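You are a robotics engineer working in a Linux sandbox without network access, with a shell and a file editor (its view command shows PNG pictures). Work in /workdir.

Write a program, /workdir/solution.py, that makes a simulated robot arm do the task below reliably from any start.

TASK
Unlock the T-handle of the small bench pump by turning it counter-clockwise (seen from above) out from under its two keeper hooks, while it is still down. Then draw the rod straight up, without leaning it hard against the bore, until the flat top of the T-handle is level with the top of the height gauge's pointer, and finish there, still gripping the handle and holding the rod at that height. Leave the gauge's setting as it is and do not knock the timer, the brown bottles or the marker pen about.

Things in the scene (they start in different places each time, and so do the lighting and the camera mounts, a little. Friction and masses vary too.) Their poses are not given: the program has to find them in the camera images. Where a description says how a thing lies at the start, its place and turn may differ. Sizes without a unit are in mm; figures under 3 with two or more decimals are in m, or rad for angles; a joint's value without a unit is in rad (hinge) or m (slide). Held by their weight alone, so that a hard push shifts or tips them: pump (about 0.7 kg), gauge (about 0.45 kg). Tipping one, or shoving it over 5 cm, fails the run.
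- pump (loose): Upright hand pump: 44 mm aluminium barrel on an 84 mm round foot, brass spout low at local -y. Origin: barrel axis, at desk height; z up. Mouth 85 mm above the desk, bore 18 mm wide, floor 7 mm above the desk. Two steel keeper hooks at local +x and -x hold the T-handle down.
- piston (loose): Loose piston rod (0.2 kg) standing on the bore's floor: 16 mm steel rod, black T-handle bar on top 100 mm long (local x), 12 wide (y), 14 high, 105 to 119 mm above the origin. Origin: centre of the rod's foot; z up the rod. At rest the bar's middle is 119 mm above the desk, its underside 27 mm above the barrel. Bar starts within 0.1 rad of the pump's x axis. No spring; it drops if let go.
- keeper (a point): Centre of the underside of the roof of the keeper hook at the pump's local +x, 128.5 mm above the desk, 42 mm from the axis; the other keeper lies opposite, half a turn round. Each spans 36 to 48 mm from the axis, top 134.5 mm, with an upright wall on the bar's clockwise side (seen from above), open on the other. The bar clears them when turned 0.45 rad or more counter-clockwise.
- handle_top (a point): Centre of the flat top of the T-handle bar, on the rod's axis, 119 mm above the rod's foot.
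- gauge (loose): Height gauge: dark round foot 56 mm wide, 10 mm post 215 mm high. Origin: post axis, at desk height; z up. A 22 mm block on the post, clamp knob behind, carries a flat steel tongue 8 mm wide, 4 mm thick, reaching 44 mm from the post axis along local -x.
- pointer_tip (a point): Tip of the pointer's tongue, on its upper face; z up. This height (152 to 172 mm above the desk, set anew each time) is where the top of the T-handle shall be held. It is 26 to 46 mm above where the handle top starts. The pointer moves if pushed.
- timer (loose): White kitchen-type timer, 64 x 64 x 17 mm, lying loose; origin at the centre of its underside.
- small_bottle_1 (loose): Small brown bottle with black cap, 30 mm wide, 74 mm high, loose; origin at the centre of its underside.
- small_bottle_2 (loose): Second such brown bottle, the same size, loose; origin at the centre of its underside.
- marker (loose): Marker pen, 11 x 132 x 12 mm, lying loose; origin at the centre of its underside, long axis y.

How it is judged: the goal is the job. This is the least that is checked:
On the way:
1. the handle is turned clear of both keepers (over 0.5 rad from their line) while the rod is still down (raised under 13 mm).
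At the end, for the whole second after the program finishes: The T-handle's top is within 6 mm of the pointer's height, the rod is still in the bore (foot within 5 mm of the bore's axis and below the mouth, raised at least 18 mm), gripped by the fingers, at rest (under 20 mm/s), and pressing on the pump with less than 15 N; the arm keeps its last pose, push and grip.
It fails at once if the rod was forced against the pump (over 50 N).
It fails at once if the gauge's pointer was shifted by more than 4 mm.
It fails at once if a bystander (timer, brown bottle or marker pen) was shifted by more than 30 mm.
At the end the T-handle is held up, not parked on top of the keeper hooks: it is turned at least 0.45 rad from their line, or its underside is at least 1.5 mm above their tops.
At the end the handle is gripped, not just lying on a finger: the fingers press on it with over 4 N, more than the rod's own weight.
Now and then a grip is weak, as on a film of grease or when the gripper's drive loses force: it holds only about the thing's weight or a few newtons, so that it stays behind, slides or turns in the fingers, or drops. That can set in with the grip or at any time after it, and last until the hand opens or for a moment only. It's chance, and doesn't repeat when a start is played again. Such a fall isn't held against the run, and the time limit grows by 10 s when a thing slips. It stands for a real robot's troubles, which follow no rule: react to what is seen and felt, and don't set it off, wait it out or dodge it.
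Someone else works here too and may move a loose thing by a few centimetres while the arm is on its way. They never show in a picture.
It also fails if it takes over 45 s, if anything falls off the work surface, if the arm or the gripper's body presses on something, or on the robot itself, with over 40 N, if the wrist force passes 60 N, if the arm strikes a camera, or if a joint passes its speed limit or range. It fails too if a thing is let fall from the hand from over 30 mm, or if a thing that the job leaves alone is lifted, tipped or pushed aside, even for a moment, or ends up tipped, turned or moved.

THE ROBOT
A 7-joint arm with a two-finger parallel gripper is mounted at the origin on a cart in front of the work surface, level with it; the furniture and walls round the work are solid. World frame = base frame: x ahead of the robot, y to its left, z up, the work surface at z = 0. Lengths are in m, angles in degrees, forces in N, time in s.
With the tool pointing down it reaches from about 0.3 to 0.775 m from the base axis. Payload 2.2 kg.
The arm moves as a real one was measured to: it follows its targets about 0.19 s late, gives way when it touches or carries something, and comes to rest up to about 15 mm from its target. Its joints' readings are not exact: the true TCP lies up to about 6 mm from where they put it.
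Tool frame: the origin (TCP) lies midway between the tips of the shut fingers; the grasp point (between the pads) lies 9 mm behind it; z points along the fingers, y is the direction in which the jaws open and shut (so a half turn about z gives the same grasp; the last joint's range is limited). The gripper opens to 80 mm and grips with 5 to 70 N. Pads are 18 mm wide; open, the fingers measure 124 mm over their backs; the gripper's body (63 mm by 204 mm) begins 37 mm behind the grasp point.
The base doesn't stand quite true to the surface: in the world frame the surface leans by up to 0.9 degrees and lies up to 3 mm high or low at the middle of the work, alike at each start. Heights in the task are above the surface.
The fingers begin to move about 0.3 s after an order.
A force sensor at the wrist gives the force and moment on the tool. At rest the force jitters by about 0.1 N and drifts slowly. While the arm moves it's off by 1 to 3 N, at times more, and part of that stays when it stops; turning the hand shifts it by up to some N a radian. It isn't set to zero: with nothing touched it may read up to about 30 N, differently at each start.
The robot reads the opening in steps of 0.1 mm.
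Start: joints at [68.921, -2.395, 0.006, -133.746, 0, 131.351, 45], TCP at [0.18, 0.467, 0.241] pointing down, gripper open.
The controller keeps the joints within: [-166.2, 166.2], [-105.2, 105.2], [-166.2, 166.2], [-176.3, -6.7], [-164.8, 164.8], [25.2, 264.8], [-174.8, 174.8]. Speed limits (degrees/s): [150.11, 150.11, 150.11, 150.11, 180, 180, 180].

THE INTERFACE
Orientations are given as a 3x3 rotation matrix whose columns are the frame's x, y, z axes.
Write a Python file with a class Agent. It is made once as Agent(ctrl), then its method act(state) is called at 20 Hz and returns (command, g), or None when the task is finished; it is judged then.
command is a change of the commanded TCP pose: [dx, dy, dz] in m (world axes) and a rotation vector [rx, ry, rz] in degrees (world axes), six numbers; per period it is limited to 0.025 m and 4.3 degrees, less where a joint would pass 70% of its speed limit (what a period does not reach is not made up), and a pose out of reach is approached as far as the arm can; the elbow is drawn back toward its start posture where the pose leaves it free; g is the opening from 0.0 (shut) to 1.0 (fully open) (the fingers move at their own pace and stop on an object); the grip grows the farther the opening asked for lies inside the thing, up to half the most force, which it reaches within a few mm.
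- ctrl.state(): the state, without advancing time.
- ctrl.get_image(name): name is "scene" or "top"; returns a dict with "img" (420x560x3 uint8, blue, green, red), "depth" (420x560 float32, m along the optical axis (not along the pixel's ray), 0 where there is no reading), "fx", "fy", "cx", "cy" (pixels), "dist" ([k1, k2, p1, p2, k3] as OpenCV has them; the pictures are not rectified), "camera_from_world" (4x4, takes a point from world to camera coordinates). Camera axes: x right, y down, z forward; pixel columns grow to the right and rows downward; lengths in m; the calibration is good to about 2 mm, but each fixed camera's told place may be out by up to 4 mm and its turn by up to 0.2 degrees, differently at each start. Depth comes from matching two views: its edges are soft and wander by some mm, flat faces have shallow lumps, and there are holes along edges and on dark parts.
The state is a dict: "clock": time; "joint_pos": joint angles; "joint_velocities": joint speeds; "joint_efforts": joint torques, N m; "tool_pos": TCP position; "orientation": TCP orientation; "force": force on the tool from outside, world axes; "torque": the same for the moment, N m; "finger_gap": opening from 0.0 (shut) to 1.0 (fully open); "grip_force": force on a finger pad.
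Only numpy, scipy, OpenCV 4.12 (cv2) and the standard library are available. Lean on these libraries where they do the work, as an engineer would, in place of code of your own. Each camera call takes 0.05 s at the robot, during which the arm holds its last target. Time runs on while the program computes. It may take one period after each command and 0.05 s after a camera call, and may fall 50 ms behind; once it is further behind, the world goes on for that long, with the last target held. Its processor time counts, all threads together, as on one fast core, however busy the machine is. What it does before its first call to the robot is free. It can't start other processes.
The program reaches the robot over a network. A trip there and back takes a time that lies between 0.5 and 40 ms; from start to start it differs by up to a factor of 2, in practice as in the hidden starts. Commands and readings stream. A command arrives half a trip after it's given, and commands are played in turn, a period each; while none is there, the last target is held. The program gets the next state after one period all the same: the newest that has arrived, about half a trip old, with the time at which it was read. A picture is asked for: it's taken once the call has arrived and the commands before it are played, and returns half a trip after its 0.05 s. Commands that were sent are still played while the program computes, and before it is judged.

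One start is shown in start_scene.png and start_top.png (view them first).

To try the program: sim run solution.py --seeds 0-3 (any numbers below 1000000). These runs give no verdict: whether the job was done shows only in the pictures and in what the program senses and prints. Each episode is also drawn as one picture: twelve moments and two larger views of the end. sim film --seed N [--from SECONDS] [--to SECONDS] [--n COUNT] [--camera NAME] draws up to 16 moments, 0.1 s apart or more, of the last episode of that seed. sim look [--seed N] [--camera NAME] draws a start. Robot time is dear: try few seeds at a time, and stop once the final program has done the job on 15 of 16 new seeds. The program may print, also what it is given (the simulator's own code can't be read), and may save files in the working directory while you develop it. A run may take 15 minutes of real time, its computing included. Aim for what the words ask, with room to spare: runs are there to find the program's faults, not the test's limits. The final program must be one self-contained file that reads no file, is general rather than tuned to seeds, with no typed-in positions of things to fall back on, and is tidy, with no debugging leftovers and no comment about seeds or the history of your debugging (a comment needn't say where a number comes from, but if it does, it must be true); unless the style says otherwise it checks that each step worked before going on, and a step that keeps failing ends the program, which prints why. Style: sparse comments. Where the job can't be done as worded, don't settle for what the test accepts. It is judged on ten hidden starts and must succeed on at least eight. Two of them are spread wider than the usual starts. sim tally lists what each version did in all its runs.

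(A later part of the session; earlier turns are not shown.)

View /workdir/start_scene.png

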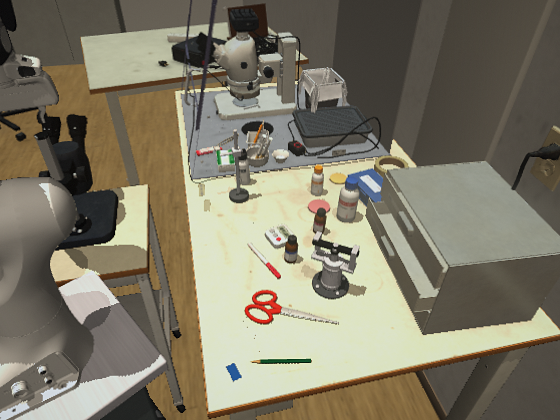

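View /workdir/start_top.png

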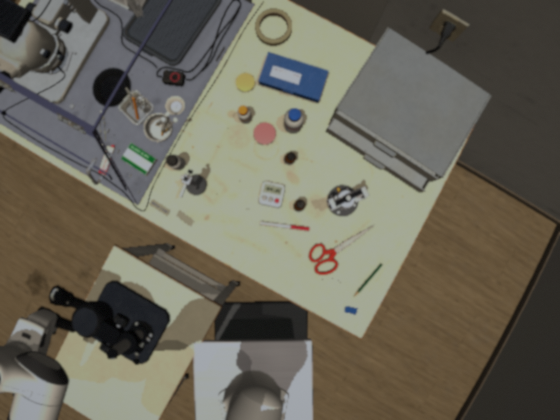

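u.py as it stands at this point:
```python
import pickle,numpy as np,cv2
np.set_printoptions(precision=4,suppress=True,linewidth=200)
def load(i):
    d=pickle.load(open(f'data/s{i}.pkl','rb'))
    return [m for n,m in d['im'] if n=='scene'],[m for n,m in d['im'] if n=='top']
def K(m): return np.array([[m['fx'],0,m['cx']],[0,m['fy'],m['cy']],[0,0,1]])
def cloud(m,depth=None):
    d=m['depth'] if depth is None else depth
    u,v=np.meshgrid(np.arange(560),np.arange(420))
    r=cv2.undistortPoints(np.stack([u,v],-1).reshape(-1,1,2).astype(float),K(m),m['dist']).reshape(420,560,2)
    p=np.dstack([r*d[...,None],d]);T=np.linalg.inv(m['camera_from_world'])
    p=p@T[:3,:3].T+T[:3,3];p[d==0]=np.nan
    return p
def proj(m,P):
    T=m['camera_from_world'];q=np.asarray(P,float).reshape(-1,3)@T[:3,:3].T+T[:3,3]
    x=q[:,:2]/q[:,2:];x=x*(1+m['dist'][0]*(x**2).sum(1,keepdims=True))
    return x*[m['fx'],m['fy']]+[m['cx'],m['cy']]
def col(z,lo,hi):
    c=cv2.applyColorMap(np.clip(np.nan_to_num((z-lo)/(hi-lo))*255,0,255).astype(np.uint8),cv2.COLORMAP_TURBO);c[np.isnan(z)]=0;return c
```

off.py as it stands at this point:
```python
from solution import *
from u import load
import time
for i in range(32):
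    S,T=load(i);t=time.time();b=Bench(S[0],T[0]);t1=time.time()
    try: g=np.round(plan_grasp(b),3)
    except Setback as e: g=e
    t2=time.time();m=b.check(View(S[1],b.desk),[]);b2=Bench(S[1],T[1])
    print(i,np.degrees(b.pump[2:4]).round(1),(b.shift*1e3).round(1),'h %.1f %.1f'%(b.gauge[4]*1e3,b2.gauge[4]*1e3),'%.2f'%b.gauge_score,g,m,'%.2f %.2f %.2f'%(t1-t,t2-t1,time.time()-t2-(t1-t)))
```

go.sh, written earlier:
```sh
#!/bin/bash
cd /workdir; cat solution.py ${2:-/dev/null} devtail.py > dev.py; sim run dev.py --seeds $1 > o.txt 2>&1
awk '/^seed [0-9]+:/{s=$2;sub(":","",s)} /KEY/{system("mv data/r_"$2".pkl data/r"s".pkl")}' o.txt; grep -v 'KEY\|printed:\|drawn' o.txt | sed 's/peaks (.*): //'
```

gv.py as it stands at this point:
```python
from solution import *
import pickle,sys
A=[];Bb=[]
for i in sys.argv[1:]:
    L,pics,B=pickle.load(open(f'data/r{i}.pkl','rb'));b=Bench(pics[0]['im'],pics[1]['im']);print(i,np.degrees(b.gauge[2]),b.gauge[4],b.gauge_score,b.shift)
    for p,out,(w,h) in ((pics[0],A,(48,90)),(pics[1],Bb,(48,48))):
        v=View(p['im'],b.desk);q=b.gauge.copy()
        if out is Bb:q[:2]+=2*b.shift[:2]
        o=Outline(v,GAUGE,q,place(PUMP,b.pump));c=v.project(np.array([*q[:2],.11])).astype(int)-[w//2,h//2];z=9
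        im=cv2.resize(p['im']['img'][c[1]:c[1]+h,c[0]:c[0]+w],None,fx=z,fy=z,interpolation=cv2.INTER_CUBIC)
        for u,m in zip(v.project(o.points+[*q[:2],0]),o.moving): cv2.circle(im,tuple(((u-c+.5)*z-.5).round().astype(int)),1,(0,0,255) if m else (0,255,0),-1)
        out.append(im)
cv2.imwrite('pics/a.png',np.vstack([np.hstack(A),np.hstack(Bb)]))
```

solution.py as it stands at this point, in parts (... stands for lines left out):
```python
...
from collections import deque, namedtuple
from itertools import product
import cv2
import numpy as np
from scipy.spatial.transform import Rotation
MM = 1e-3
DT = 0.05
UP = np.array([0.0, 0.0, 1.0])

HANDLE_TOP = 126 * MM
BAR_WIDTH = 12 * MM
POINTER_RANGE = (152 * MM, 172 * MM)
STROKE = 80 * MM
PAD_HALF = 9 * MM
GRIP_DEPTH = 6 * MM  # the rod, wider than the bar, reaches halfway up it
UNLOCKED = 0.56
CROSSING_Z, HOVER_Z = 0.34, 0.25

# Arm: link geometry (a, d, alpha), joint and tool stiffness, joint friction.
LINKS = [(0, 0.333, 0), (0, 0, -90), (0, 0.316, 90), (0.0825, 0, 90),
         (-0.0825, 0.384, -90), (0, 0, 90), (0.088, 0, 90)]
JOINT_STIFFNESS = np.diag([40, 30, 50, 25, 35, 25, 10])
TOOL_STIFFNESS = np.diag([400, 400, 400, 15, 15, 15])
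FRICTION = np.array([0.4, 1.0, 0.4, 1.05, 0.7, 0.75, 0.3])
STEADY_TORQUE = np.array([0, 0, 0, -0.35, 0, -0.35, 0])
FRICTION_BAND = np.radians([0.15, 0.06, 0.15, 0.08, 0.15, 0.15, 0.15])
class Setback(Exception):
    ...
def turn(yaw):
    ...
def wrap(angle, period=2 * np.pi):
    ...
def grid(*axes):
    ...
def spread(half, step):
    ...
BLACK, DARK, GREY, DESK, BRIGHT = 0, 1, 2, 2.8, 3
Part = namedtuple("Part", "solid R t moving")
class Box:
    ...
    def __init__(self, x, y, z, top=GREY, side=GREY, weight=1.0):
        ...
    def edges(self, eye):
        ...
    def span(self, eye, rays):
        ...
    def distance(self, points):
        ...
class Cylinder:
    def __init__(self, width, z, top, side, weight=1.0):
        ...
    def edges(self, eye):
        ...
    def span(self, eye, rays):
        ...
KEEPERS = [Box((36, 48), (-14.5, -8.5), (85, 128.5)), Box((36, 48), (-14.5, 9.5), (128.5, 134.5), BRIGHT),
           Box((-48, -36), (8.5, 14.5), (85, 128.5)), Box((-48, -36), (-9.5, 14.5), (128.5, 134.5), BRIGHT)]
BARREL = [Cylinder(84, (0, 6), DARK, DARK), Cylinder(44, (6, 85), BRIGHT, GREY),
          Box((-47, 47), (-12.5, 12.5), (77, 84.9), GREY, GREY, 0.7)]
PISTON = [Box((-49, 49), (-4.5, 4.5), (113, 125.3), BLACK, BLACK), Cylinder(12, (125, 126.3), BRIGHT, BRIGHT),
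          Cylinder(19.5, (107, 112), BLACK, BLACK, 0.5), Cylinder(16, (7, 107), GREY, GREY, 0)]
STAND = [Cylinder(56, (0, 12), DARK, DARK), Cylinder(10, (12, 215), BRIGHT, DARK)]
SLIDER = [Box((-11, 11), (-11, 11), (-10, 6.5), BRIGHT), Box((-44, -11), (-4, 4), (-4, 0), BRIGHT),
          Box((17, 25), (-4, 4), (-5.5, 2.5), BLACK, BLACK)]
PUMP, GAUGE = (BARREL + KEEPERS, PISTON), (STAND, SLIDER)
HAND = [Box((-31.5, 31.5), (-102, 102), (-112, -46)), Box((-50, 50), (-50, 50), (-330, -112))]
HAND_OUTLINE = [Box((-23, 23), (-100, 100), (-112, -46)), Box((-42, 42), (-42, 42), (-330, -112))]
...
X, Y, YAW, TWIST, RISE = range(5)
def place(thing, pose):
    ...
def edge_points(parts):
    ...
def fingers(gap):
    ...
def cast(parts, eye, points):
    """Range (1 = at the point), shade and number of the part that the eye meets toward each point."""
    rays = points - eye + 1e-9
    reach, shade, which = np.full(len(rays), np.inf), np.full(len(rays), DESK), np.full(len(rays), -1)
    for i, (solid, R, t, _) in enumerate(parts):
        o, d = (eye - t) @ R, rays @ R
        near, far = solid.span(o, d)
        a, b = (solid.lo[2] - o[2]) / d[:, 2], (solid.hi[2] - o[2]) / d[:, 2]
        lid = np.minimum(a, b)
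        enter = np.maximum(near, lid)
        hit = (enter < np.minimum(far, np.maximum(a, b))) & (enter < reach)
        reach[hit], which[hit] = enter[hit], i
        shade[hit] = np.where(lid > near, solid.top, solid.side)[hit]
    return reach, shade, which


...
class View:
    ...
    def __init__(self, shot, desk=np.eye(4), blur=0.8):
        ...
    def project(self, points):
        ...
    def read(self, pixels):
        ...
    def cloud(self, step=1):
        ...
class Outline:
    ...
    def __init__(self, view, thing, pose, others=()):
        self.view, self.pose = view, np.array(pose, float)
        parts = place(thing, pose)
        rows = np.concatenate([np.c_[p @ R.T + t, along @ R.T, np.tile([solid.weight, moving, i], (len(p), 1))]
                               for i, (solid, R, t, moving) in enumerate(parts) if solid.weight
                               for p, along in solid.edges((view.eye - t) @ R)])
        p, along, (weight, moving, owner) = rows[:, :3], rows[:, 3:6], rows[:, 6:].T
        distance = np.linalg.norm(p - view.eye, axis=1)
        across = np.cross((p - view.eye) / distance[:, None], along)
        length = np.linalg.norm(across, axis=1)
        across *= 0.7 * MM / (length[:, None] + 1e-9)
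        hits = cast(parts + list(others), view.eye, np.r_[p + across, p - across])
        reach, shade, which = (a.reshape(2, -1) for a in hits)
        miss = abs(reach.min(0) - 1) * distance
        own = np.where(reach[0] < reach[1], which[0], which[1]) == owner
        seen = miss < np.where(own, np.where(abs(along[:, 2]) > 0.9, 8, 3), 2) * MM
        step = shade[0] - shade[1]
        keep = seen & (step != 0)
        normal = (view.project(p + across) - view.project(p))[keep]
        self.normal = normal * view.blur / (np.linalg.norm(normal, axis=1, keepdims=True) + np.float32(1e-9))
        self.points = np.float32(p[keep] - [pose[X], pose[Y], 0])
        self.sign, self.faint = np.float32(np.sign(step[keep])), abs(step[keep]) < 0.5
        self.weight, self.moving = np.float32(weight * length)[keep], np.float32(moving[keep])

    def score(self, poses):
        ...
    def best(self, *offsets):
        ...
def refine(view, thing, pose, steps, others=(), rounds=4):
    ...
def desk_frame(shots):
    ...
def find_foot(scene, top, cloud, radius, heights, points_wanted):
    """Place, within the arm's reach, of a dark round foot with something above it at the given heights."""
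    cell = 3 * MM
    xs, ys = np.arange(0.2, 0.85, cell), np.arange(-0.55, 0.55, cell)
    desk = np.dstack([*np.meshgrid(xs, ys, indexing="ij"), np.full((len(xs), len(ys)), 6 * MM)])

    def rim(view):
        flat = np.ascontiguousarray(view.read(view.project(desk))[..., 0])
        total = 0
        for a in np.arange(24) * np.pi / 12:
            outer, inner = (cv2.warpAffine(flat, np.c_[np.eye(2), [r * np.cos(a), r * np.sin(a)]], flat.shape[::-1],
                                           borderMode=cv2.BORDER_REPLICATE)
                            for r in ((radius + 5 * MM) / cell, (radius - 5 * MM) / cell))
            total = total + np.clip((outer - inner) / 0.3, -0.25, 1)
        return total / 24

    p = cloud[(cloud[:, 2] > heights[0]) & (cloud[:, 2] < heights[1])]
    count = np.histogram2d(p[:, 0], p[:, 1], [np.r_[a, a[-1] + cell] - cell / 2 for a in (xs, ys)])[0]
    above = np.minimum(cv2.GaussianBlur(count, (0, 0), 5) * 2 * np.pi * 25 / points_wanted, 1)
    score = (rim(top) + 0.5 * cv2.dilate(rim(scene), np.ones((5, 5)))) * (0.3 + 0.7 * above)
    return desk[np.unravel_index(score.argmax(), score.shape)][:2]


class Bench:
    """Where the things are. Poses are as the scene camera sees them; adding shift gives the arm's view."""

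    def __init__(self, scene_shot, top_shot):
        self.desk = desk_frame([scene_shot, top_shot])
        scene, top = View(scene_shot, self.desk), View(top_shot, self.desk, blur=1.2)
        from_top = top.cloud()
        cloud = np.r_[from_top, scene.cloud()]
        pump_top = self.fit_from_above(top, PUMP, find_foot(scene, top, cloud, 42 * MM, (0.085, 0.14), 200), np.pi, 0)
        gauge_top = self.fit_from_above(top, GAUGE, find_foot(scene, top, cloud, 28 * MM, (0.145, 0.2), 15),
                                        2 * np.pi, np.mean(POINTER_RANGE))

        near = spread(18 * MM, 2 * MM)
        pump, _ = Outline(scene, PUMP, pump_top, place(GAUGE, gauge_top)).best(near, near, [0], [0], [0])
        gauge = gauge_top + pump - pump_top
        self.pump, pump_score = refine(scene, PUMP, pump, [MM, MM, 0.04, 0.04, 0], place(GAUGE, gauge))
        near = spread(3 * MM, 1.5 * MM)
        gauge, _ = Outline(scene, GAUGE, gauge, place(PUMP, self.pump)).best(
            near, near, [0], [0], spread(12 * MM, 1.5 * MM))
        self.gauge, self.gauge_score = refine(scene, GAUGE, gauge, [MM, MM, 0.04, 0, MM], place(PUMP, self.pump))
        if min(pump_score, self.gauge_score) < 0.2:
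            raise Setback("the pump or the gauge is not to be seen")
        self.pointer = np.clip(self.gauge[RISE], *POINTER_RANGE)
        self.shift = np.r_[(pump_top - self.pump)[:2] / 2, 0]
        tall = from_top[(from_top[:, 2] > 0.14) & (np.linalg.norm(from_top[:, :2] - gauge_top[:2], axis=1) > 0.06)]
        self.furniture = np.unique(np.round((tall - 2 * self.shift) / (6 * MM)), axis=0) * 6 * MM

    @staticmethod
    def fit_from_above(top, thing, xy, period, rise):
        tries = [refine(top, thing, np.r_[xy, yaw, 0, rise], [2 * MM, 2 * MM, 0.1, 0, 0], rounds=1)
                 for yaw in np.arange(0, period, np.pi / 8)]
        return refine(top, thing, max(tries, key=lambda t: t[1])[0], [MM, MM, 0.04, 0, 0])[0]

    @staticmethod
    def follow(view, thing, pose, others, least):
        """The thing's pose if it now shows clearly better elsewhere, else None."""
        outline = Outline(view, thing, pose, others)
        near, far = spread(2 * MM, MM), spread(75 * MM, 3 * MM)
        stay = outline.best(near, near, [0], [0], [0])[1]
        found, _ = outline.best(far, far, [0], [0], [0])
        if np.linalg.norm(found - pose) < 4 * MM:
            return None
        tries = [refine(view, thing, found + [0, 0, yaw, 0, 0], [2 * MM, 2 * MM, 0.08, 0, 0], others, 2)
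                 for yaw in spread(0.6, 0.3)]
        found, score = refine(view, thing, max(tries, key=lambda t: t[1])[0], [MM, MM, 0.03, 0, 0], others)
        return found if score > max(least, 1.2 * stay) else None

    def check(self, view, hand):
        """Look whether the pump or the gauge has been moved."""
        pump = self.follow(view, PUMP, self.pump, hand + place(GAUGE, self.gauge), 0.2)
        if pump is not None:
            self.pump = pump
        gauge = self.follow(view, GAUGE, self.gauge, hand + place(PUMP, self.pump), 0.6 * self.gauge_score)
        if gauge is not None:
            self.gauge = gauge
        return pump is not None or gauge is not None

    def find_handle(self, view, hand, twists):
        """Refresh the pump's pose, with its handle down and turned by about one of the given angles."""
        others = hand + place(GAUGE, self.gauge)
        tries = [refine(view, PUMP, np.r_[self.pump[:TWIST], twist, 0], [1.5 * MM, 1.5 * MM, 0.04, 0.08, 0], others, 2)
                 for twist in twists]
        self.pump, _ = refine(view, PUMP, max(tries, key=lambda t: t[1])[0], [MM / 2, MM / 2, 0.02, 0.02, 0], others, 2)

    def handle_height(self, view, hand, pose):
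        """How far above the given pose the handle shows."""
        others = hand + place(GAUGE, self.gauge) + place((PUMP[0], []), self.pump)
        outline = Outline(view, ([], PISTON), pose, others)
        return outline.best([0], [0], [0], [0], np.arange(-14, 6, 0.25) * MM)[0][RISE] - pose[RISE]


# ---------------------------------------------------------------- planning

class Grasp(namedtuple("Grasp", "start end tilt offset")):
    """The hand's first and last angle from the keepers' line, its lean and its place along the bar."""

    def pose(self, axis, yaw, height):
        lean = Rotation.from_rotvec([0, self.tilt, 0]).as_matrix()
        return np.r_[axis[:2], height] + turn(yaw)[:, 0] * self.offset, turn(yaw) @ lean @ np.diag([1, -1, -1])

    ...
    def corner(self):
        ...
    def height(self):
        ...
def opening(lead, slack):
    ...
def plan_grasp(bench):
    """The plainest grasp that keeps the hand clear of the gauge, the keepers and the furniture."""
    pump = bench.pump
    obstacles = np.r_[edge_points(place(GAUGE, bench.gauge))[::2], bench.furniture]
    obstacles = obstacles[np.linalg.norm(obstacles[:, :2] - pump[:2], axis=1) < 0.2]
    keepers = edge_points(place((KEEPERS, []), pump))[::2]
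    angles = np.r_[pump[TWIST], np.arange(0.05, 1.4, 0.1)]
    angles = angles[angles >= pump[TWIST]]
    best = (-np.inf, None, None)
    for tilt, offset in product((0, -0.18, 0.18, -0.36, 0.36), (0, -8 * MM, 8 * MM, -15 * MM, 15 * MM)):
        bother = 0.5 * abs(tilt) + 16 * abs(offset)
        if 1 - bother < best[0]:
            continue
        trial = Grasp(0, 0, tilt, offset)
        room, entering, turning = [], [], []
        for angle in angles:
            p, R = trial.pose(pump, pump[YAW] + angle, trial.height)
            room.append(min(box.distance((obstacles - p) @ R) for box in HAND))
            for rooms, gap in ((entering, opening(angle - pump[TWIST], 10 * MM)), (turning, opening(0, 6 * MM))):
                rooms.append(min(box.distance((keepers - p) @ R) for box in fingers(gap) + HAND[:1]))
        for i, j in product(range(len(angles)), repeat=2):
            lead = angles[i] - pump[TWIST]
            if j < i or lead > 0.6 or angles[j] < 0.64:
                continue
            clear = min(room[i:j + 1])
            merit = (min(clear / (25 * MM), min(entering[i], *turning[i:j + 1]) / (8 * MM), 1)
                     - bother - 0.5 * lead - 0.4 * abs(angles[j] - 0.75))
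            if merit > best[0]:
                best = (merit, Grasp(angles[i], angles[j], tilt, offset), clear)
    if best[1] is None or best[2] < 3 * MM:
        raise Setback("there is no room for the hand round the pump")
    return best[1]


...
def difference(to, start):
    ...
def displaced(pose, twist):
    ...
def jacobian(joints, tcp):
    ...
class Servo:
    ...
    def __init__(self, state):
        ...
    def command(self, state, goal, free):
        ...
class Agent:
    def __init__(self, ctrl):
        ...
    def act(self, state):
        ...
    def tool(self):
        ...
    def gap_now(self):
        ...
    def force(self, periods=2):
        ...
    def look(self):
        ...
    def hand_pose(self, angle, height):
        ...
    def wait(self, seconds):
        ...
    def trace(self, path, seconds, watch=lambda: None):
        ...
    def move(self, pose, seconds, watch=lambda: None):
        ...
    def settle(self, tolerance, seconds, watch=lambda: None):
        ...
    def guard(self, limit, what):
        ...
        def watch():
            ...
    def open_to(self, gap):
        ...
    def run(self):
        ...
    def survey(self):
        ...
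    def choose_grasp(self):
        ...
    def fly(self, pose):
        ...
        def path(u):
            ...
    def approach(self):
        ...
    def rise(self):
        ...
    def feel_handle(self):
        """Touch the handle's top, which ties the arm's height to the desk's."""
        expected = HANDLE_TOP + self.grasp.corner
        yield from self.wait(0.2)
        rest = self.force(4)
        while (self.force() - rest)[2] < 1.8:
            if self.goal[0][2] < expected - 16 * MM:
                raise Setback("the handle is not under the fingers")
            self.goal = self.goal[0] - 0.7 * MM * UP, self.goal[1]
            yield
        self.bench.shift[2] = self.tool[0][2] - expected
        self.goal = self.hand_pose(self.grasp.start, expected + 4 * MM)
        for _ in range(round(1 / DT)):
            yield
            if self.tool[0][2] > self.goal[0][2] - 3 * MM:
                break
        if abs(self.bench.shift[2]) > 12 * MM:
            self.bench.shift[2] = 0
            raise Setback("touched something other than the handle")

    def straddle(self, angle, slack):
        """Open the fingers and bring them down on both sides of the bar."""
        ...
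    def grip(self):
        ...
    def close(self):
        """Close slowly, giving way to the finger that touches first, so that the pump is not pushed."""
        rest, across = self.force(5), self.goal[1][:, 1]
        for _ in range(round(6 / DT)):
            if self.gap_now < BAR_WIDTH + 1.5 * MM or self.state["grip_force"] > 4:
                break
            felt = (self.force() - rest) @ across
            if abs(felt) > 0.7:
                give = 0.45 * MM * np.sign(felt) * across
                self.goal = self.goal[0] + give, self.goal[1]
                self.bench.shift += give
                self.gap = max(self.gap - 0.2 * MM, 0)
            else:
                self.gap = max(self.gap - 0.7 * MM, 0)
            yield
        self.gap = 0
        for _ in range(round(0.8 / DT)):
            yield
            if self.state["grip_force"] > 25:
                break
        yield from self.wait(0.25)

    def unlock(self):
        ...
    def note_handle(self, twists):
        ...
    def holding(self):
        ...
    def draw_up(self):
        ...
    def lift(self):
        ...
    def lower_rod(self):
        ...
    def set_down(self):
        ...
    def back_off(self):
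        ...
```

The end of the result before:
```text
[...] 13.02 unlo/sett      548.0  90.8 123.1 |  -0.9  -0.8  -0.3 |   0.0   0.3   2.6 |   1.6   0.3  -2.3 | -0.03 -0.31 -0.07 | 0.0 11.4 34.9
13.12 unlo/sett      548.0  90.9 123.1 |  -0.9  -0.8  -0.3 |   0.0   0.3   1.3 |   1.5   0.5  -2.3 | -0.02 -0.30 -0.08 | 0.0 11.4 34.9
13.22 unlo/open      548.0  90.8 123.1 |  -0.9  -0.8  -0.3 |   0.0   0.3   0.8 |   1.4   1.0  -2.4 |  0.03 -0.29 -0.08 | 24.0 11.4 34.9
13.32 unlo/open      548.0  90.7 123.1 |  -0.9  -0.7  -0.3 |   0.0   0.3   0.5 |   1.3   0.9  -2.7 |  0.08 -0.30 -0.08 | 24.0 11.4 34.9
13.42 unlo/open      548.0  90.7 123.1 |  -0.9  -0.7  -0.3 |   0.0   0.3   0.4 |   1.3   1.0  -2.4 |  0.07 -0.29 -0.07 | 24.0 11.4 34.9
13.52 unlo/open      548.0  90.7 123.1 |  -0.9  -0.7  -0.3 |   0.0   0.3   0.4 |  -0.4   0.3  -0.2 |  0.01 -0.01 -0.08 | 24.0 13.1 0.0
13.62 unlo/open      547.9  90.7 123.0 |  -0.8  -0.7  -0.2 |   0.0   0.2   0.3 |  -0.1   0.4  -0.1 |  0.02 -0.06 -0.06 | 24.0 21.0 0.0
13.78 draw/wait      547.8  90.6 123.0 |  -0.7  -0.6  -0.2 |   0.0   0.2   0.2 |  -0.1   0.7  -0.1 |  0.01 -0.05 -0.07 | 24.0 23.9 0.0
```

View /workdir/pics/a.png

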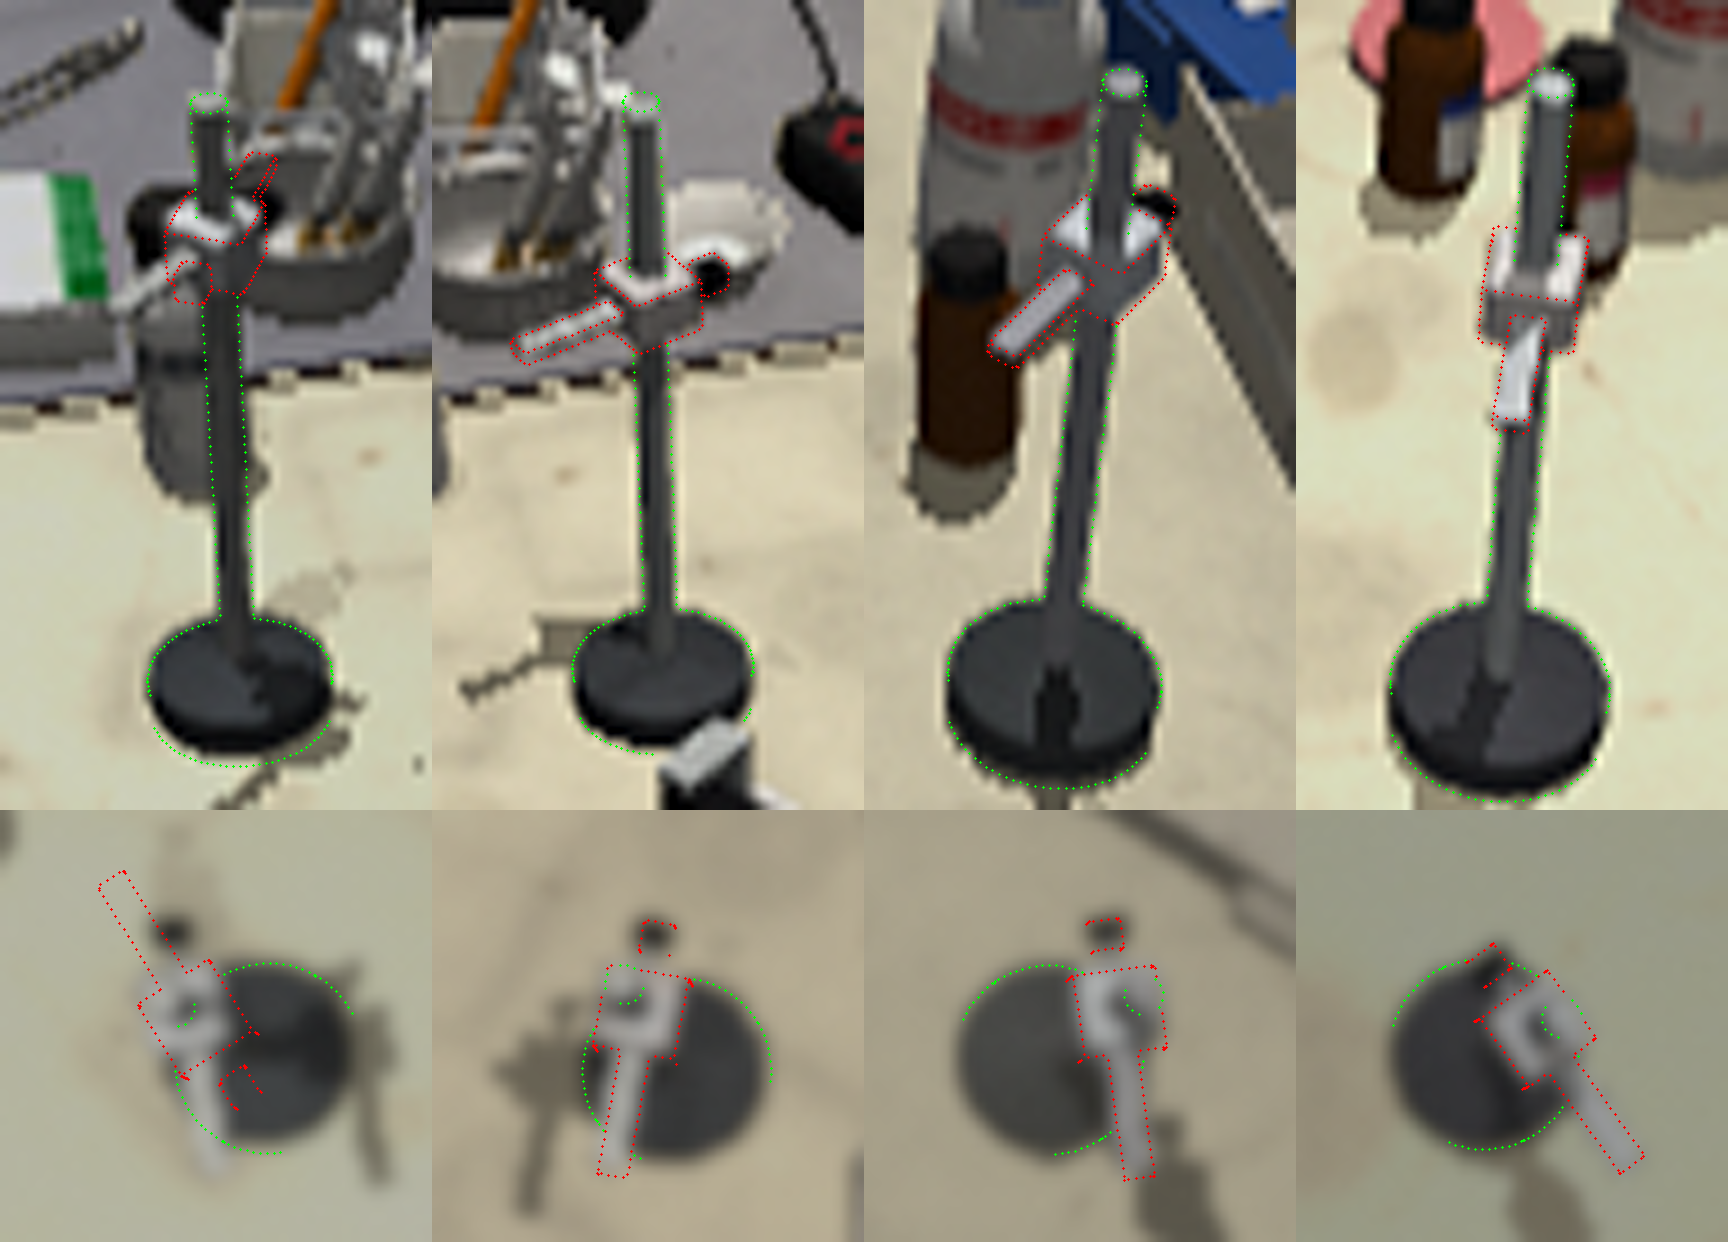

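```bash
cd /workdir; python3 - <<'E'
s=open('solution.py').read()
def rep(a,b):
    global s
    assert s.count(a)==1,a
    s=s.replace(a,b)
rep("""[solid.weight, moving, i], (len(p), 1))]
                               for i, (solid, R, t, moving) in enumerate(parts) if solid.weight""","""[solid.weight, moving], (len(p), 1))]
                               for solid, R, t, moving in parts if solid.weight""")
rep("(weight, moving, owner)","(weight, moving)")
rep("""        hits = cast(parts + list(others), view.eye, np.r_[p + across, p - across])
        reach, shade, which = (a.reshape(2, -1) for a in hits)
        miss = abs(reach.min(0) - 1) * distance
        own = np.where(reach[0] < reach[1], which[0], which[1]) == owner
        seen = miss < np.where(own, np.where(abs(along[:, 2]) > 0.9, 8, 3), 2) * MM
        step = shade[0] - shade[1]
        keep = seen & (step != 0)
""","""        hits = cast(parts + list(others), view.eye, np.r_[p + across, p - across, p])
        reach, shade = (a.reshape(3, -1) for a in hits)
        step = shade[0] - shade[1]
        keep = ((1 - reach[2]) * distance < 1.5 * MM) & (step != 0)
""")
rep('"""Range (1 = at the point), shade and number of the part that the eye meets toward each point."""','"""Range (1 = at the point) and shade of what the eye meets toward each point."""')
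rep("reach, shade, which = np.full(len(rays), np.inf), np.full(len(rays), DESK), np.full(len(rays), -1)\n    for i, (solid, R, t, _) in enumerate(parts):","reach, shade = np.full(len(rays), np.inf), np.full(len(rays), DESK)\n    for solid, R, t, _ in parts:")
rep("reach[hit], which[hit] = enter[hit], i","reach[hit] = enter[hit]")
rep("return reach, shade, which","return reach, shade")
a=s.index("        pump_top = self.fit_from_above");b=s.index("        if min(pump_score")
s=s[:a]+'''        pump_foot = find_foot(scene, top, cloud, 42 * MM, (0.085, 0.14), 200)
        gauge_foot = find_foot(scene, top, cloud, 28 * MM, (0.145, 0.2), 15)
        pump_tries = self.fit_from_above(top, PUMP, pump_foot, np.pi, 0)
        gauge_tries = self.fit_from_above(top, GAUGE, gauge_foot, 2 * np.pi, np.mean(POINTER_RANGE))

        pump_top, near = pump_tries[0][0], spread(22 * MM, 2 * MM)
        pump, _ = Outline(scene, PUMP, pump_top, place(GAUGE, gauge_tries[0][0])).best(near, near, [0], [0], [0])
        self.pump, pump_score = refine(scene, PUMP, pump, [MM, MM, 0.04, 0.04, 0],
                                       place(GAUGE, gauge_tries[0][0] + pump - pump_top))
        offset = (self.pump - pump_top) * [1, 1, 0, 0, 0]

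        others, near, fits = place(PUMP, self.pump), spread(3 * MM, 1.5 * MM), []
        for gauge_top, top_score in gauge_tries[:4]:
            gauge, _ = Outline(scene, GAUGE, gauge_top + offset, others).best(
                near, near, [0], [0], spread(12 * MM, 1.5 * MM))
            fits.append((*refine(scene, GAUGE, gauge, [MM, MM, 0.04, 0, MM], others), top_score))
        self.gauge, self.gauge_score, _ = max(fits, key=lambda fit: fit[1] + fit[2])
'''+s[b:]
a=s.index("        self.shift = np.r_[(pump_top");b=s.index("    @staticmethod\n    def follow")
s=s[:a]+'''        self.shift = -offset[:3] / 2
        p = from_top + offset[:3]
        tall = p[(p[:, 2] > 0.14) & (np.linalg.norm(p[:, :2] - self.gauge[:2], axis=1) > 0.06)]
        self.furniture = np.unique(np.round(tall / (6 * MM)), axis=0) * 6 * MM

    @staticmethod
    def fit_from_above(top, thing, xy, period, rise):
        """Fits started from yaws all round, the best first."""
        tries = [refine(top, thing, np.r_[xy, yaw, 0, rise], [2 * MM, 2 * MM, 0.1, 0, 0], rounds=1)
                 for yaw in np.arange(0, period, np.pi / 8)]
        tries = sorted(tries, key=lambda fit: -fit[1])[:4]
        return sorted((refine(top, thing, pose, [MM, MM, 0.04, 0, 0]) for pose, _ in tries), key=lambda fit: -fit[1])

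'''+s[b:]
rep("gauge_tries[:4]","gauge_tries")
rep("give = 0.45 * MM * np.sign(felt) * across","give = np.clip(0.11 * (self.gap_now - BAR_WIDTH), 0.4 * MM, 1.5 * MM) * np.sign(felt) * across")
open('solution.py','w').write(s)
E
cat > off.py <<'E'
from solution import *
from u import load
import time,pickle,glob,sys,copy
from multiprocessing import Pool
cv2.setNumThreads(1)
def a(i):
    if i<100: S,T=load(i);s,t=S[0],T[0]
    else: p=pickle.load(open(f'data/r{i}.pkl','rb'))[1];s,t=p[0]['im'],p[1]['im']
    t0=time.time();b=Bench(s,t);t1=time.time()
    return '%d %s %s gy %.0f h %.1f %.2f %s %.2f'%(i,np.degrees(b.pump[2:4]).round(1),(b.shift*1e3).round(1),np.degrees(wrap(b.gauge[2])),b.gauge[4]*1e3,b.gauge_score,np.round(plan_grasp(b),3),t1-t0)
def m(i):
    p=pickle.load(open(f'data/r{i}.pkl','rb'))[1];b0=Bench(p[0]['im'],p[1]['im']);D=b0.desk;rng=np.random.default_rng(i);out=[]
    for q in p[2:4]:
        st=q['st'];v=View(q['im'],D);hand=[Part(x,D[:3,:3].T@st['orientation'],(st['tool_pos']-D[:3,3])@D[:3,:3]-b0.shift,0) for x in HAND_OUTLINE+fingers(0)]
        out.append('still:%d'%copy.deepcopy(b0).check(v,hand))
        for n in ('pump','gauge'):
            for k in range(2):
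                b=copy.deepcopy(b0);an=rng.uniform(0,7);r=rng.uniform(.015,.05);getattr(b,n)[:3]+=[r*np.cos(an),r*np.sin(an),rng.uniform(-.3,.3)]
                b.check(v,hand);e=max(np.linalg.norm((b.pump-b0.pump)[:2]),np.linalg.norm((b.gauge-b0.gauge)[:2]))
                out.append('%s %2.0f/%-2.0f'%(n[0],e*1e3,abs(np.degrees(getattr(b,n)[2]-getattr(b0,n)[2]))))
    return '%d d=%.2f '%(i,np.linalg.norm((b0.pump-b0.gauge)[:2]))+' '.join(out)
R=sorted(int(f[6:-4]) for f in glob.glob('data/r*.pkl'))
with Pool(4) as P:
    if 'a' in sys.argv: print('\n'.join(P.map(a,list(range(32))+[r for r in R if r>=100])))
    if 'm' in sys.argv: print('\n'.join(P.map(m,R)))
E
OMP_NUM_THREADS=1 OPENBLAS_NUM_THREADS=1 python3 off.py a m
```

```text
0 [55.5  6.6] [2.  0.4 0. ] gy 15 h 153.8 0.44 [0.115 0.75  0.    0.   ] 0.90
1 [120.2   0.9] [-3.3  1.1  0. ] gy -5 h 168.1 0.44 [0.015 0.75  0.    0.   ] 0.71
2 [60.5  3.4] [4.2 0.3 0. ] gy -32 h 164.9 0.48 [0.06 0.75 0.   0.  ] 0.83
3 [94.1  3.2] [ 0.7 -1.4  0. ] gy -23 h 163.1 0.52 [0.055 0.75  0.    0.   ] 0.74
4 [60.5  2.6] [-0.5 -0.6  0. ] gy -22 h 167.8 0.48 [0.045 0.75  0.    0.   ] 0.65
5 [75.1  1.7] [-0.1  0.9  0. ] gy -31 h 169.7 0.52 [0.03 0.75 0.   0.  ] 0.66
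6 [80.5 -0.9] [-1.2 -2.1 -0. ] gy -11 h 171.5 0.53 [-0.015  0.65   0.18   0.   ] 0.84
7 [69.9  1.4] [3.2 1.7 0. ] gy 24 h 160.9 0.47 [0.55 0.75 0.36 0.  ] 0.68
8 [108.9  -0.3] [-1.9 -0.8  0. ] gy -8 h 155.9 0.49 [-0.005  0.75   0.     0.   ] 0.65
9 [108.2  -1.4] [ 2.4 -1.9 -0. ] gy 30 h 169.2 0.55 [-0.025  0.65  -0.18   0.   ] 0.88
10 [65.1  3.4] [-0.9 -0.9  0. ] gy 23 h 167.2 0.44 [0.06 0.75 0.   0.  ] 0.82
11 [57.   3.7] [-0.8 -0.1  0. ] gy -26 h 157.4 0.43 [0.065 0.75  0.    0.   ] 0.81
12 [67.6 -0.6] [-1.5  1.  -0. ] gy -24 h 156.4 0.47 [-0.01  0.75  0.    0.  ] 0.65
13 [72.2 -0.3] [1.8 0.3 0. ] gy -35 h 159.2 0.46 [-0.005  0.75   0.     0.   ] 0.68
14 [114.4   3.7] [-1.6 -1.1  0. ] gy 14 h 166.2 0.38 [ 0.065  0.75  -0.18   0.   ] 0.70
15 [56.7  4.3] [-1.1  1.9  0. ] gy -11 h 170.2 0.52 [0.075 0.75  0.    0.   ] 0.84
16 [79.  -0.9] [-3.6 -4.1  0. ] gy 23 h 166.4 0.47 [-0.015  0.75   0.     0.   ] 0.82
17 [80.4 -1.1] [-3.7 -2.6 -0. ] gy 7 h 172.2 0.53 [-0.02  0.75  0.    0.  ] 0.85
18 [60.1  6.3] [-0.6  2.7  0. ] gy 5 h 169.4 0.46 [0.11 0.75 0.   0.  ] 0.84
19 [59.3  2. ] [2.2 1.4 0. ] gy 1 h 164.3 0.45 [0.035 0.75  0.    0.   ] 0.79
20 [90.7  0.9] [1.7 1.2 0. ] gy 32 h 150.9 0.32 [0.015 0.75  0.    0.   ] 0.88
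21 [60.3  7.4] [2.1 2.6 0. ] gy -28 h 155.1 0.54 [0.13 0.75 0.   0.  ] 0.74
22 [99.   2.6] [3.8 1.7 0. ] gy 25 h 157.9 0.42 [0.045 0.75  0.    0.   ] 0.75
23 [62.1  0. ] [ 2.3  0.4 -0. ] gy -20 h 160.4 0.43 [0.   0.75 0.   0.  ] 0.69
24 [90.3  6. ] [-0.9  1.9  0. ] gy -29 h 153.0 0.51 [ 0.105  0.65  -0.36   0.   ] 0.66
25 [79.5  1.7] [0.8 2.4 0. ] gy 18 h 166.8 0.45 [0.03 0.75 0.   0.  ] 0.72
26 [103.8   6.3] [-0.3 -0.9  0. ] gy -23 h 162.1 0.53 [0.11 0.75 0.   0.  ] 0.66
27 [77.1  5.4] [ 2.3 -0.9  0. ] gy -20 h 167.4 0.47 [0.095 0.75  0.    0.   ] 0.75
28 [57.1  5.4] [0.4 1.2 0. ] gy 31 h 153.8 0.46 [0.095 0.75  0.    0.   ] 0.66
29 [73.4  6.3] [-3.   2.9  0. ] gy -9 h 168.9 0.51 [0.11 0.75 0.   0.  ] 0.68
30 [95.6  5.2] [-2.7 -1.3  0. ] gy -26 h 159.0 0.47 [0.09 0.75 0.   0.  ] 0.84
31 [87.3  4.3] [4.6 3.2 0. ] gy -21 h 155.0 0.42 [0.075 0.75  0.    0.   ] 0.85
100 [57.5  4. ] [-2.9 -2.4  0. ] gy 28 h 164.5 0.54 [0.07 0.75 0.   0.  ] 0.85
101 [94.7  3.2] [3.1 1.6 0. ] gy -9 h 151.0 0.51 [0.055 0.75  0.    0.   ] 0.88
102 [74.8  5.2] [3.3 2.8 0. ] gy 6 h 162.6 0.51 [0.09 0.75 0.   0.  ] 0.88
103 [113.2   2.6] [3.2 8.1 0. ] gy 11 h 170.0 0.48 [0.045 0.75  0.    0.   ] 0.90
104 [63.2  4.9] [-1.   1.6  0. ] gy -7 h 167.9 0.50 [0.085 0.75  0.    0.   ] 0.75
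105 [89.3  0.6] [ 2.1  3.8 -0. ] gy 2 h 157.8 0.54 [0.01 0.75 0.   0.  ] 0.67
106 [86.7  5.2] [-2.6 -2.3  0. ] gy -23 h 155.0 0.43 [0.09 0.75 0.   0.  ] 0.61
107 [104.9  -0.9] [ 0.2  0.1 -0. ] gy 34 h 153.6 0.53 [-0.015  0.75   0.     0.   ] 0.72
3 d=0.22 still:0 p  0/1  p  1/1  g  0/0  g  0/0  still:0 p  1/1  p  1/1  g  0/0  g  0/0 
5 d=0.24 still:0 p  0/0  p  0/0  g  0/0  g  0/0  still:0 p  0/0  p  0/0  g  0/38 g  0/37
6 d=0.10 still:0 p  0/0  p  0/0  g  0/1  g  0/0  still:0 p  0/0  p  0/1  g  0/0  g  0/1 
7 d=0.33 still:0 p  0/0  p  0/0  g  0/0  g  0/0  still:0 p  0/0  p  0/0  g 50/10 g 36/16
24 d=0.11 still:0 p  0/1  p  0/1  g  0/1  g  0/1  still:0 p  0/1  p  0/1  g 21/5  g 40/4 
100 d=0.18 still:0 p  0/0  p  0/0  g  0/0  g  0/0  still:0 p  0/0  p  0/0  g  0/0  g  0/0 
101 d=0.21 still:0 p  0/0  p  0/0  g  1/33 g  2/4  still:0 p  1/2  p  0/1  g 27/0  g 24/3 
102 d=0.28 still:0 p  0/0  p  0/0  g  0/0  g  0/0  still:0 p  0/0  p  0/0  g  0/2  g  0/0 
103 d=0.16 still:0 p  0/0  p  0/0  g  0/0  g  0/0  still:0 p  0/1  p  0/1  g  0/0  g  0/0 
104 d=0.30 still:0 p  0/0  p  0/0  g  0/0  g  0/0  still:0 p  1/1  p  1/1  g  0/0  g  0/0 
105 d=0.30 still:0 p  0/0  p  0/1  g  0/0  g  0/1  still:0 p  0/1  p  0/0  g  0/1  g  0/0 
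106 d=0.23 still:0 p  0/0  p  0/0  g  1/2  g  1/3  still:0 p  0/0  p  0/1  g  1/3  g  1/3 
107 d=0.22 still:0 p  0/0  p  0/0  g  0/0  g  0/0  still:0 p  0/0  p  0/0  g  0/0  g  0/0
```

```bash
cd /workdir; python3 - <<'E'
s=open('solution.py').read()
def rep(a,b):
    global s
    assert s.count(a)==1,a
    s=s.replace(a,b)
rep("UNLOCKED = 0.56","UNLOCKED = 0.58")
rep("np.arange(0.05, 1.4, 0.1)","np.arange(0.08, 1.4, 0.1)")
rep("angles[j] < 0.64","angles[j] < UNLOCKED + 0.09")
rep("abs(angles[j] - 0.75)","abs(angles[j] - 0.78)")
rep("""            raise Setback("touched something other than the handle")
""","""            raise Setback("touched something other than the handle")
        if self.bench.check(*self.look()):
            raise Setback("the pump or the gauge has been moved")
""")
rep("    return best[1]\n","    return best[1]\n")
open('solution.py','w').write(s)
E
cat > mc.py <<'E'
import re
src=open('solution.py').read().replace('''    if best[1] is None or best[2] < 3 * MM:
        raise Setback("there is no room for the hand round the pump")
    return best[1]''','    return best')
exec(src)
from u import load
from multiprocessing import Pool
S,T=load(3);b=Bench(S[0],T[0])
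def one(k):
    r=np.random.default_rng(k);ax=np.array([np.cos(1.4),np.sin(1.4)])
    while 1:
        p=np.array([r.uniform(.43,.62),r.uniform(-.27,.16)]);g=np.array([r.uniform(.45,.63),r.uniform(-.27,.14)])
        if np.linalg.norm(p-g)>.095 and np.linalg.norm(b.furniture[b.furniture[:,2]<.25][:,:2]-p,axis=1).min()>.085:break
    b.pump=np.r_[p,np.radians(r.uniform(45,135)),r.uniform(-.05,.1),0];b.gauge=np.r_[g,r.uniform(-.8,.8),0,r.uniform(.152,.172)]
    m,G,c=plan_grasp(b);return [c*1e3,m,np.linalg.norm(p-g),np.degrees(np.arctan2(*(g-p)[::-1])),np.degrees(b.pump[2]),*p,*G]
with Pool(4) as P: R=np.array(P.map(one,range(500)))
np.set_printoptions(precision=2,suppress=True,linewidth=200)
print([(t,(R[:,0]<t).mean()) for t in (0,3,8,12,20)],'offset',(R[:,-1]!=0).mean(),'tilt',(R[:,-2]!=0).mean());print(R[np.argsort(R[:,0])[:25]])
E
OMP_NUM_THREADS=1 OPENBLAS_NUM_THREADS=1 python3 mc.py
```

```text
[(0, np.float64(0.024)), (3, np.float64(0.032)), (8, np.float64(0.038)), (12, np.float64(0.056)), (20, np.float64(0.116))] offset 0.0 tilt 0.128
[[  -9.2    -0.37    0.11 -122.05  111.91    0.61    0.06    0.1     0.78    0.      0.  ]
 [  -8.72   -0.35    0.11 -159.06   76.71    0.58    0.03   -0.02    0.78    0.      0.  ]
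 [  -8.5    -0.34    0.1  -146.82  104.68    0.62   -0.04   -0.04    0.78    0.      0.  ]
 [  -8.49   -0.34    0.11   56.18  110.5     0.43   -0.18   -0.02    0.78    0.      0.  ]
 [  -7.61   -0.3     0.1    56.44  111.27    0.47   -0.1    -0.05    0.78    0.      0.  ]
 [  -5.32   -0.21    0.1  -133.58  105.55    0.62    0.11    0.      0.78    0.      0.  ]
 [  -4.41   -0.18    0.11  -94.15  133.12    0.56    0.04    0.07    0.78    0.      0.  ]
 [  -4.08   -0.16    0.11 -133.83  112.      0.59   -0.09   -0.05    0.78    0.      0.  ]
 [  -3.82   -0.15    0.13   15.54   66.58    0.49    0.07    0.09    0.78    0.      0.  ]
 [  -2.39   -0.1     0.11  156.06   49.69    0.59   -0.18    0.02    0.78    0.      0.  ]
 [  -1.97   -0.08    0.11   11.11   65.09    0.47   -0.12    0.03    0.78    0.      0.  ]
 [  -1.78   -0.07    0.11 -138.72   90.17    0.58   -0.08    0.06    0.78    0.      0.  ]
 [   0.44   -0.2     0.1  -150.4    70.21    0.6    -0.1     0.05    0.68    0.36    0.  ]
 [   1.99   -0.14    0.1    36.8    75.33    0.44   -0.12   -0.03    0.68   -0.36    0.  ]
 [   2.42   -0.12    0.1    48.79   87.89    0.54   -0.04    0.07    0.68   -0.36    0.  ]
 [   2.98   -0.01    0.12   80.8   131.3     0.61   -0.12   -0.04    0.68   -0.18    0.  ]
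 [   4.35   -0.05    0.1    95.72  131.13    0.49   -0.02    0.07    0.68   -0.36    0.  ]
 [   4.86    0.19    0.12 -116.01  114.78    0.62    0.07   -0.01    0.78    0.      0.  ]
 [   5.43   -0.      0.1  -136.88   80.69    0.58   -0.11    0.01    0.68    0.36    0.  ]
 [   8.1     0.1     0.11   17.07   63.38    0.48   -0.04   -0.04    0.68   -0.36    0.  ]
 [   8.38   -0.1     0.26  119.95   52.57    0.6    -0.2     0.48    0.78    0.36    0.  ]
 [   9.45    0.16    0.1  -123.73   87.09    0.54   -0.18    0.05    0.68    0.36    0.  ]
 [   9.64    0.17    0.12 -154.66   73.53    0.58   -0.12    0.08    0.68    0.36    0.  ]
 [  10.33    0.19    0.12 -102.25   99.95    0.56   -0.1     0.02    0.68    0.36    0.  ]
 [  10.59   -0.04    0.11  160.2    53.14    0.61   -0.14    0.58    0.78   -0.36    0.  ]]
```

```bash
cd /workdir; python3 - <<'E'
s=open('solution.py').read()
def rep(a,b):
    global s
    assert s.count(a)==1,a
    s=s.replace(a,b)
rep('"start end tilt offset"','"start end tilt"')
rep("keepers' line, its lean and its place along the bar.","keepers' line, and its lean along the bar.")
rep(" + turn(yaw)[:, 0] * self.offset,",",")
rep("""    for tilt, offset in product((0, -0.18, 0.18, -0.36, 0.36), (0, -8 * MM, 8 * MM, -15 * MM, 15 * MM)):
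        bother = 0.5 * abs(tilt) + 16 * abs(offset)
        if 1 - bother < best[0]:
            continue
        trial = Grasp(0, 0, tilt, offset)
""","""    for tilt in (0, -0.18, 0.18, -0.36, 0.36):
        trial = Grasp(0, 0, tilt)
""")
rep("- bother - 0.5 * lead","- 0.4 * abs(tilt) - 0.5 * lead")
rep("angles[j], tilt, offset)","angles[j], tilt)")
rep("best[2] < 3 * MM","best[2] < 0")
open('solution.py','w').write(s)
E
./go.sh 108-119 | grep -v 'grip give 0.0'
```

```text
seed 108: ran (20.01 s, 0.72 s of it while the program computed)
  {'wrist_N': 3.26, 'joint_speed': 0.28}
    1.3 pump 493.3 48.6 79.1 1.4 0.0 | gauge 613.6 -230.0 25.9 0.0 154.3 | shift [ 0.4 -2.1 -0. ] grasp [0.025 0.78  0.   ]
    11.4 grip give 2.5 dz 6.4 gap 11.5 F 35.0 err [-0.1  0.1  0.2]
    13.7 handle 491.5 49.1 79.1 45.3 0.0
    15.5 height -1.0 rise 0.0
    17.6 height -1.0 rise 27.7
    18.5 height -0.75 rise 28.0
seed 109: ran (20.32 s, 0.99 s of it while the program computed)
  {'wrist_N': 4.14, 'joint_speed': 0.28}
    1.6 pump 435.3 -76.0 77.8 3.2 0.0 | gauge 461.3 116.5 0.0 0.0 154.8 | shift [-0.1 -3.4  0. ] grasp [0.055 0.78  0.   ]
    11.9 grip give 3.2 dz 0.0 gap 11.4 F 35.0 err [-0.4  0.  -0.3]
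    14.1 handle 432.8 -75.0 77.8 43.5 0.0
    15.8 height -1.0 rise 0.0
    18.0 height -1.5 rise 28.6
    18.9 height -1.5 rise 28.4
seed 110: ran (21.36 s, 0.78 s of it while the program computed)
  {'wrist_N': 6.94, 'joint_speed': 0.34}
    1.4 pump 487.8 -188.2 88.9 -0.9 0.0 | gauge 515.3 169.5 13.3 0.0 163.1 | shift [-2.3  1.2 -0. ] grasp [-0.015  0.78   0.   ]
    12.0 grip give 6.0 dz 0.6 gap 11.4 F 35.0 err [-1.  -0.1 -0.4]
    14.3 handle 487.8 -188.0 88.3 45.3 0.0
    16.1 height -1.5 rise 0.0
    19.0 height -1.75 rise 36.8
    19.9 height -1.75 rise 36.9
seed 111: ran (21.17 s, 1.0 s of it while the program computed)
  {'wrist_N': 4.19, 'joint_speed': 0.36}
    1.5 pump 494.6 121.9 99.7 -0.6 0.0 | gauge 619.5 -227.0 29.0 0.0 156.9 | shift [ 1.7  0.7 -0. ] grasp [-0.01  0.78  0.  ]
    11.4 grip give 5.2 dz -3.0 gap 11.4 F 35.0 err [-0.5 -0.1 -0.4]
    13.8 handle 491.9 121.6 98.6 46.4 0.0
    15.5 height -2.0 rise 0.0
    18.8 height -1.5 rise 30.1
    19.7 height -1.5 rise 30.1
seed 112: ran (21.51 s, 0.7 s of it while the program computed)
  {'wrist_N': 3.57, 'joint_speed': 0.28}
    1.4 pump 551.8 31.9 55.9 6.6 0.0 | gauge 566.8 -250.0 344.4 0.0 168.6 | shift [0.6 3.3 0. ] grasp [0.115 0.78  0.   ]
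    12.0 grip give 3.0 dz 1.1 gap 11.5 F 35.0 err [-0.3  0.3  0. ]
    14.1 handle 551.3 31.9 55.3 46.4 0.0
    15.9 height -1.0 rise 0.0
    19.1 height -1.25 rise 42.1
    20.0 height -1.25 rise 42.1
seed 113: ran (20.97 s, 0.73 s of it while the program computed)
  {'wrist_N': 3.01, 'joint_speed': 0.44}
    1.3 pump 602.0 16.0 96.0 1.4 0.0 | gauge 476.6 -228.1 337.2 0.0 154.2 | shift [ 5.8  1.7 -0. ] grasp [0.025 0.78  0.   ]
    12.2 grip give 4.4 dz -4.1 gap 11.5 F 35.0 err [-0.  -0.2  0.3]
    14.4 handle 601.0 16.3 96.0 46.4 0.0
    16.2 height -0.75 rise 0.0
    18.6 height -1.5 rise 27.7
    19.5 height -1.0 rise 27.7
seed 114: ran (22.18 s, 0.68 s of it while the program computed)
  {'wrist_N': 5.59, 'joint_speed': 0.25}
    1.4 pump 535.3 -268.2 103.6 2.3 0.0 | gauge 526.8 -28.0 1.0 0.0 155.6 | shift [-4.1 -4.9  0. ] grasp [0.04 0.78 0.  ]
    12.2 grip give -1.9 dz 4.8 gap 11.4 F 35.0 err [-1.2  0.5 -0.8]
    14.9 handle 535.3 -268.2 103.6 46.4 0.0
    16.7 grip give 1.2 dz 4.8 gap 11.4 F 35.0 err [-0.2  1.3 -0.4]
    16.7 height 1.75 rise 0.0
    19.8 height 1.75 rise 29.3
    20.7 height 1.75 rise 29.4
seed 115: ran (19.98 s, 0.63 s of it while the program computed)
  {'wrist_N': 4.8, 'joint_speed': 0.25}
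    1.3 pump 540.4 -217.6 111.2 1.7 0.0 | gauge 532.3 187.1 -5.2 0.0 154.1 | shift [-1.9  0.6  0. ] grasp [0.03 0.78 0.  ]
    11.6 grip give -0.4 dz 3.6 gap 11.5 F 35.0 err [-0.5 -0.7 -0.1]
    13.9 handle 540.1 -217.6 111.2 45.3 0.0
    15.7 height -0.25 rise 0.0
    17.6 height -0.75 rise 28.1
    18.5 height -0.5 rise 28.1
seed 116: ran (21.78 s, 1.07 s of it while the program computed)
  {'wrist_N': 4.97, 'joint_speed': 0.25}
    1.6 pump 446.0 34.3 120.4 4.9 0.0 | gauge 532.8 -235.7 3.2 0.0 170.6 | shift [0.6 0.9 0. ] grasp [0.085 0.78  0.   ]
    11.7 grip give -2.5 dz 2.8 gap 11.5 F 35.0 err [-0.5 -0.   0.2]
    14.4 handle 445.8 34.3 119.8 46.4 0.0
    16.2 grip give 0.4 dz 2.8 gap 11.4 F 35.0 err [-0.6  0.9 -0.3]
    16.2 height 0.25 rise 0.0
    19.4 height 0.25 rise 44.2
    20.3 height 0.25 rise 44.2
seed 117: ran (30.05 s, 0.79 s of it while the program computed)
  {'wrist_N': 3.91, 'joint_speed': 0.28}
    1.5 pump 503.9 112.9 78.7 -0.9 0.0 | gauge 604.0 -140.5 -6.9 0.0 168.5 | shift [ 2.1  2.7 -0. ] grasp [-0.015  0.78   0.   ]
    11.2 grip give 5.7 dz 2.0 gap 11.4 F 35.0 err [-0.5 -0.1 -0.1]
    13.5 handle 500.9 113.1 80.4 43.0 0.0
    15.3 height -1.25 rise 0.0
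    18.5 height -4.75 rise 41.7
    The grip is not holding; setting the rod down to grip it again.
    21.3 handle 500.1 112.6 80.4 44.1 0.0
    24.8 height -1.25 rise 0.0
    27.7 height -0.75 rise 42.0
    28.6 height -0.75 rise 42.3
seed 118: ran (31.92 s, 1.04 s of it while the program computed)
  {'wrist_N': 10.87, 'joint_speed': 0.49}
    1.3 pump 610.1 -202.2 69.6 4.6 0.0 | gauge 489.9 162.4 29.9 0.0 160.4 | shift [ 1.7 -0.2  0. ] grasp [0.68 0.78 0.  ]
    Backing off: the bar is not between the pads
    14.2 MOVED 615.1 -204.4 74.6 4.6 0.0 | 489.9 162.4 29.9 0.0 160.4
    14.2 handle 615.1 -204.6 71.7 12.6 0.0
    14.2 pump 615.1 -204.6 71.7 12.6 0.0 | gauge 489.9 162.4 29.9 0.0 160.4 | shift [11.6  3.2  8.7] grasp [0.68 0.78 0.  ]
    24.6 grip give -4.1 dz 8.7 gap 11.4 F 35.0 err [-0.4  0.1 -0.4]
    25.7 handle 615.6 -204.4 71.1 47.6 0.0
    27.5 height 0.25 rise 0.0
    29.6 height -1.75 rise 34.2
    30.4 height -2.0 rise 34.4
seed 119: ran (20.96 s, 0.75 s of it while the program computed)
  {'wrist_N': 4.71, 'joint_speed': 0.31}
    1.2 pump 585.3 13.5 64.1 1.1 0.0 | gauge 546.8 -285.7 326.2 0.0 165.6 | shift [ 1.8  2.9 -0. ] grasp [0.02 0.78 0.  ]
    12.0 grip give 4.4 dz 1.9 gap 11.5 F 35.0 err [-0.1 -0.1  0.2]
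    14.3 handle 584.5 14.5 64.6 44.7 0.0
    16.1 height -1.0 rise 0.0
    18.6 height -0.5 rise 39.5
    19.5 height -0.5 rise 39.5
12 run
```

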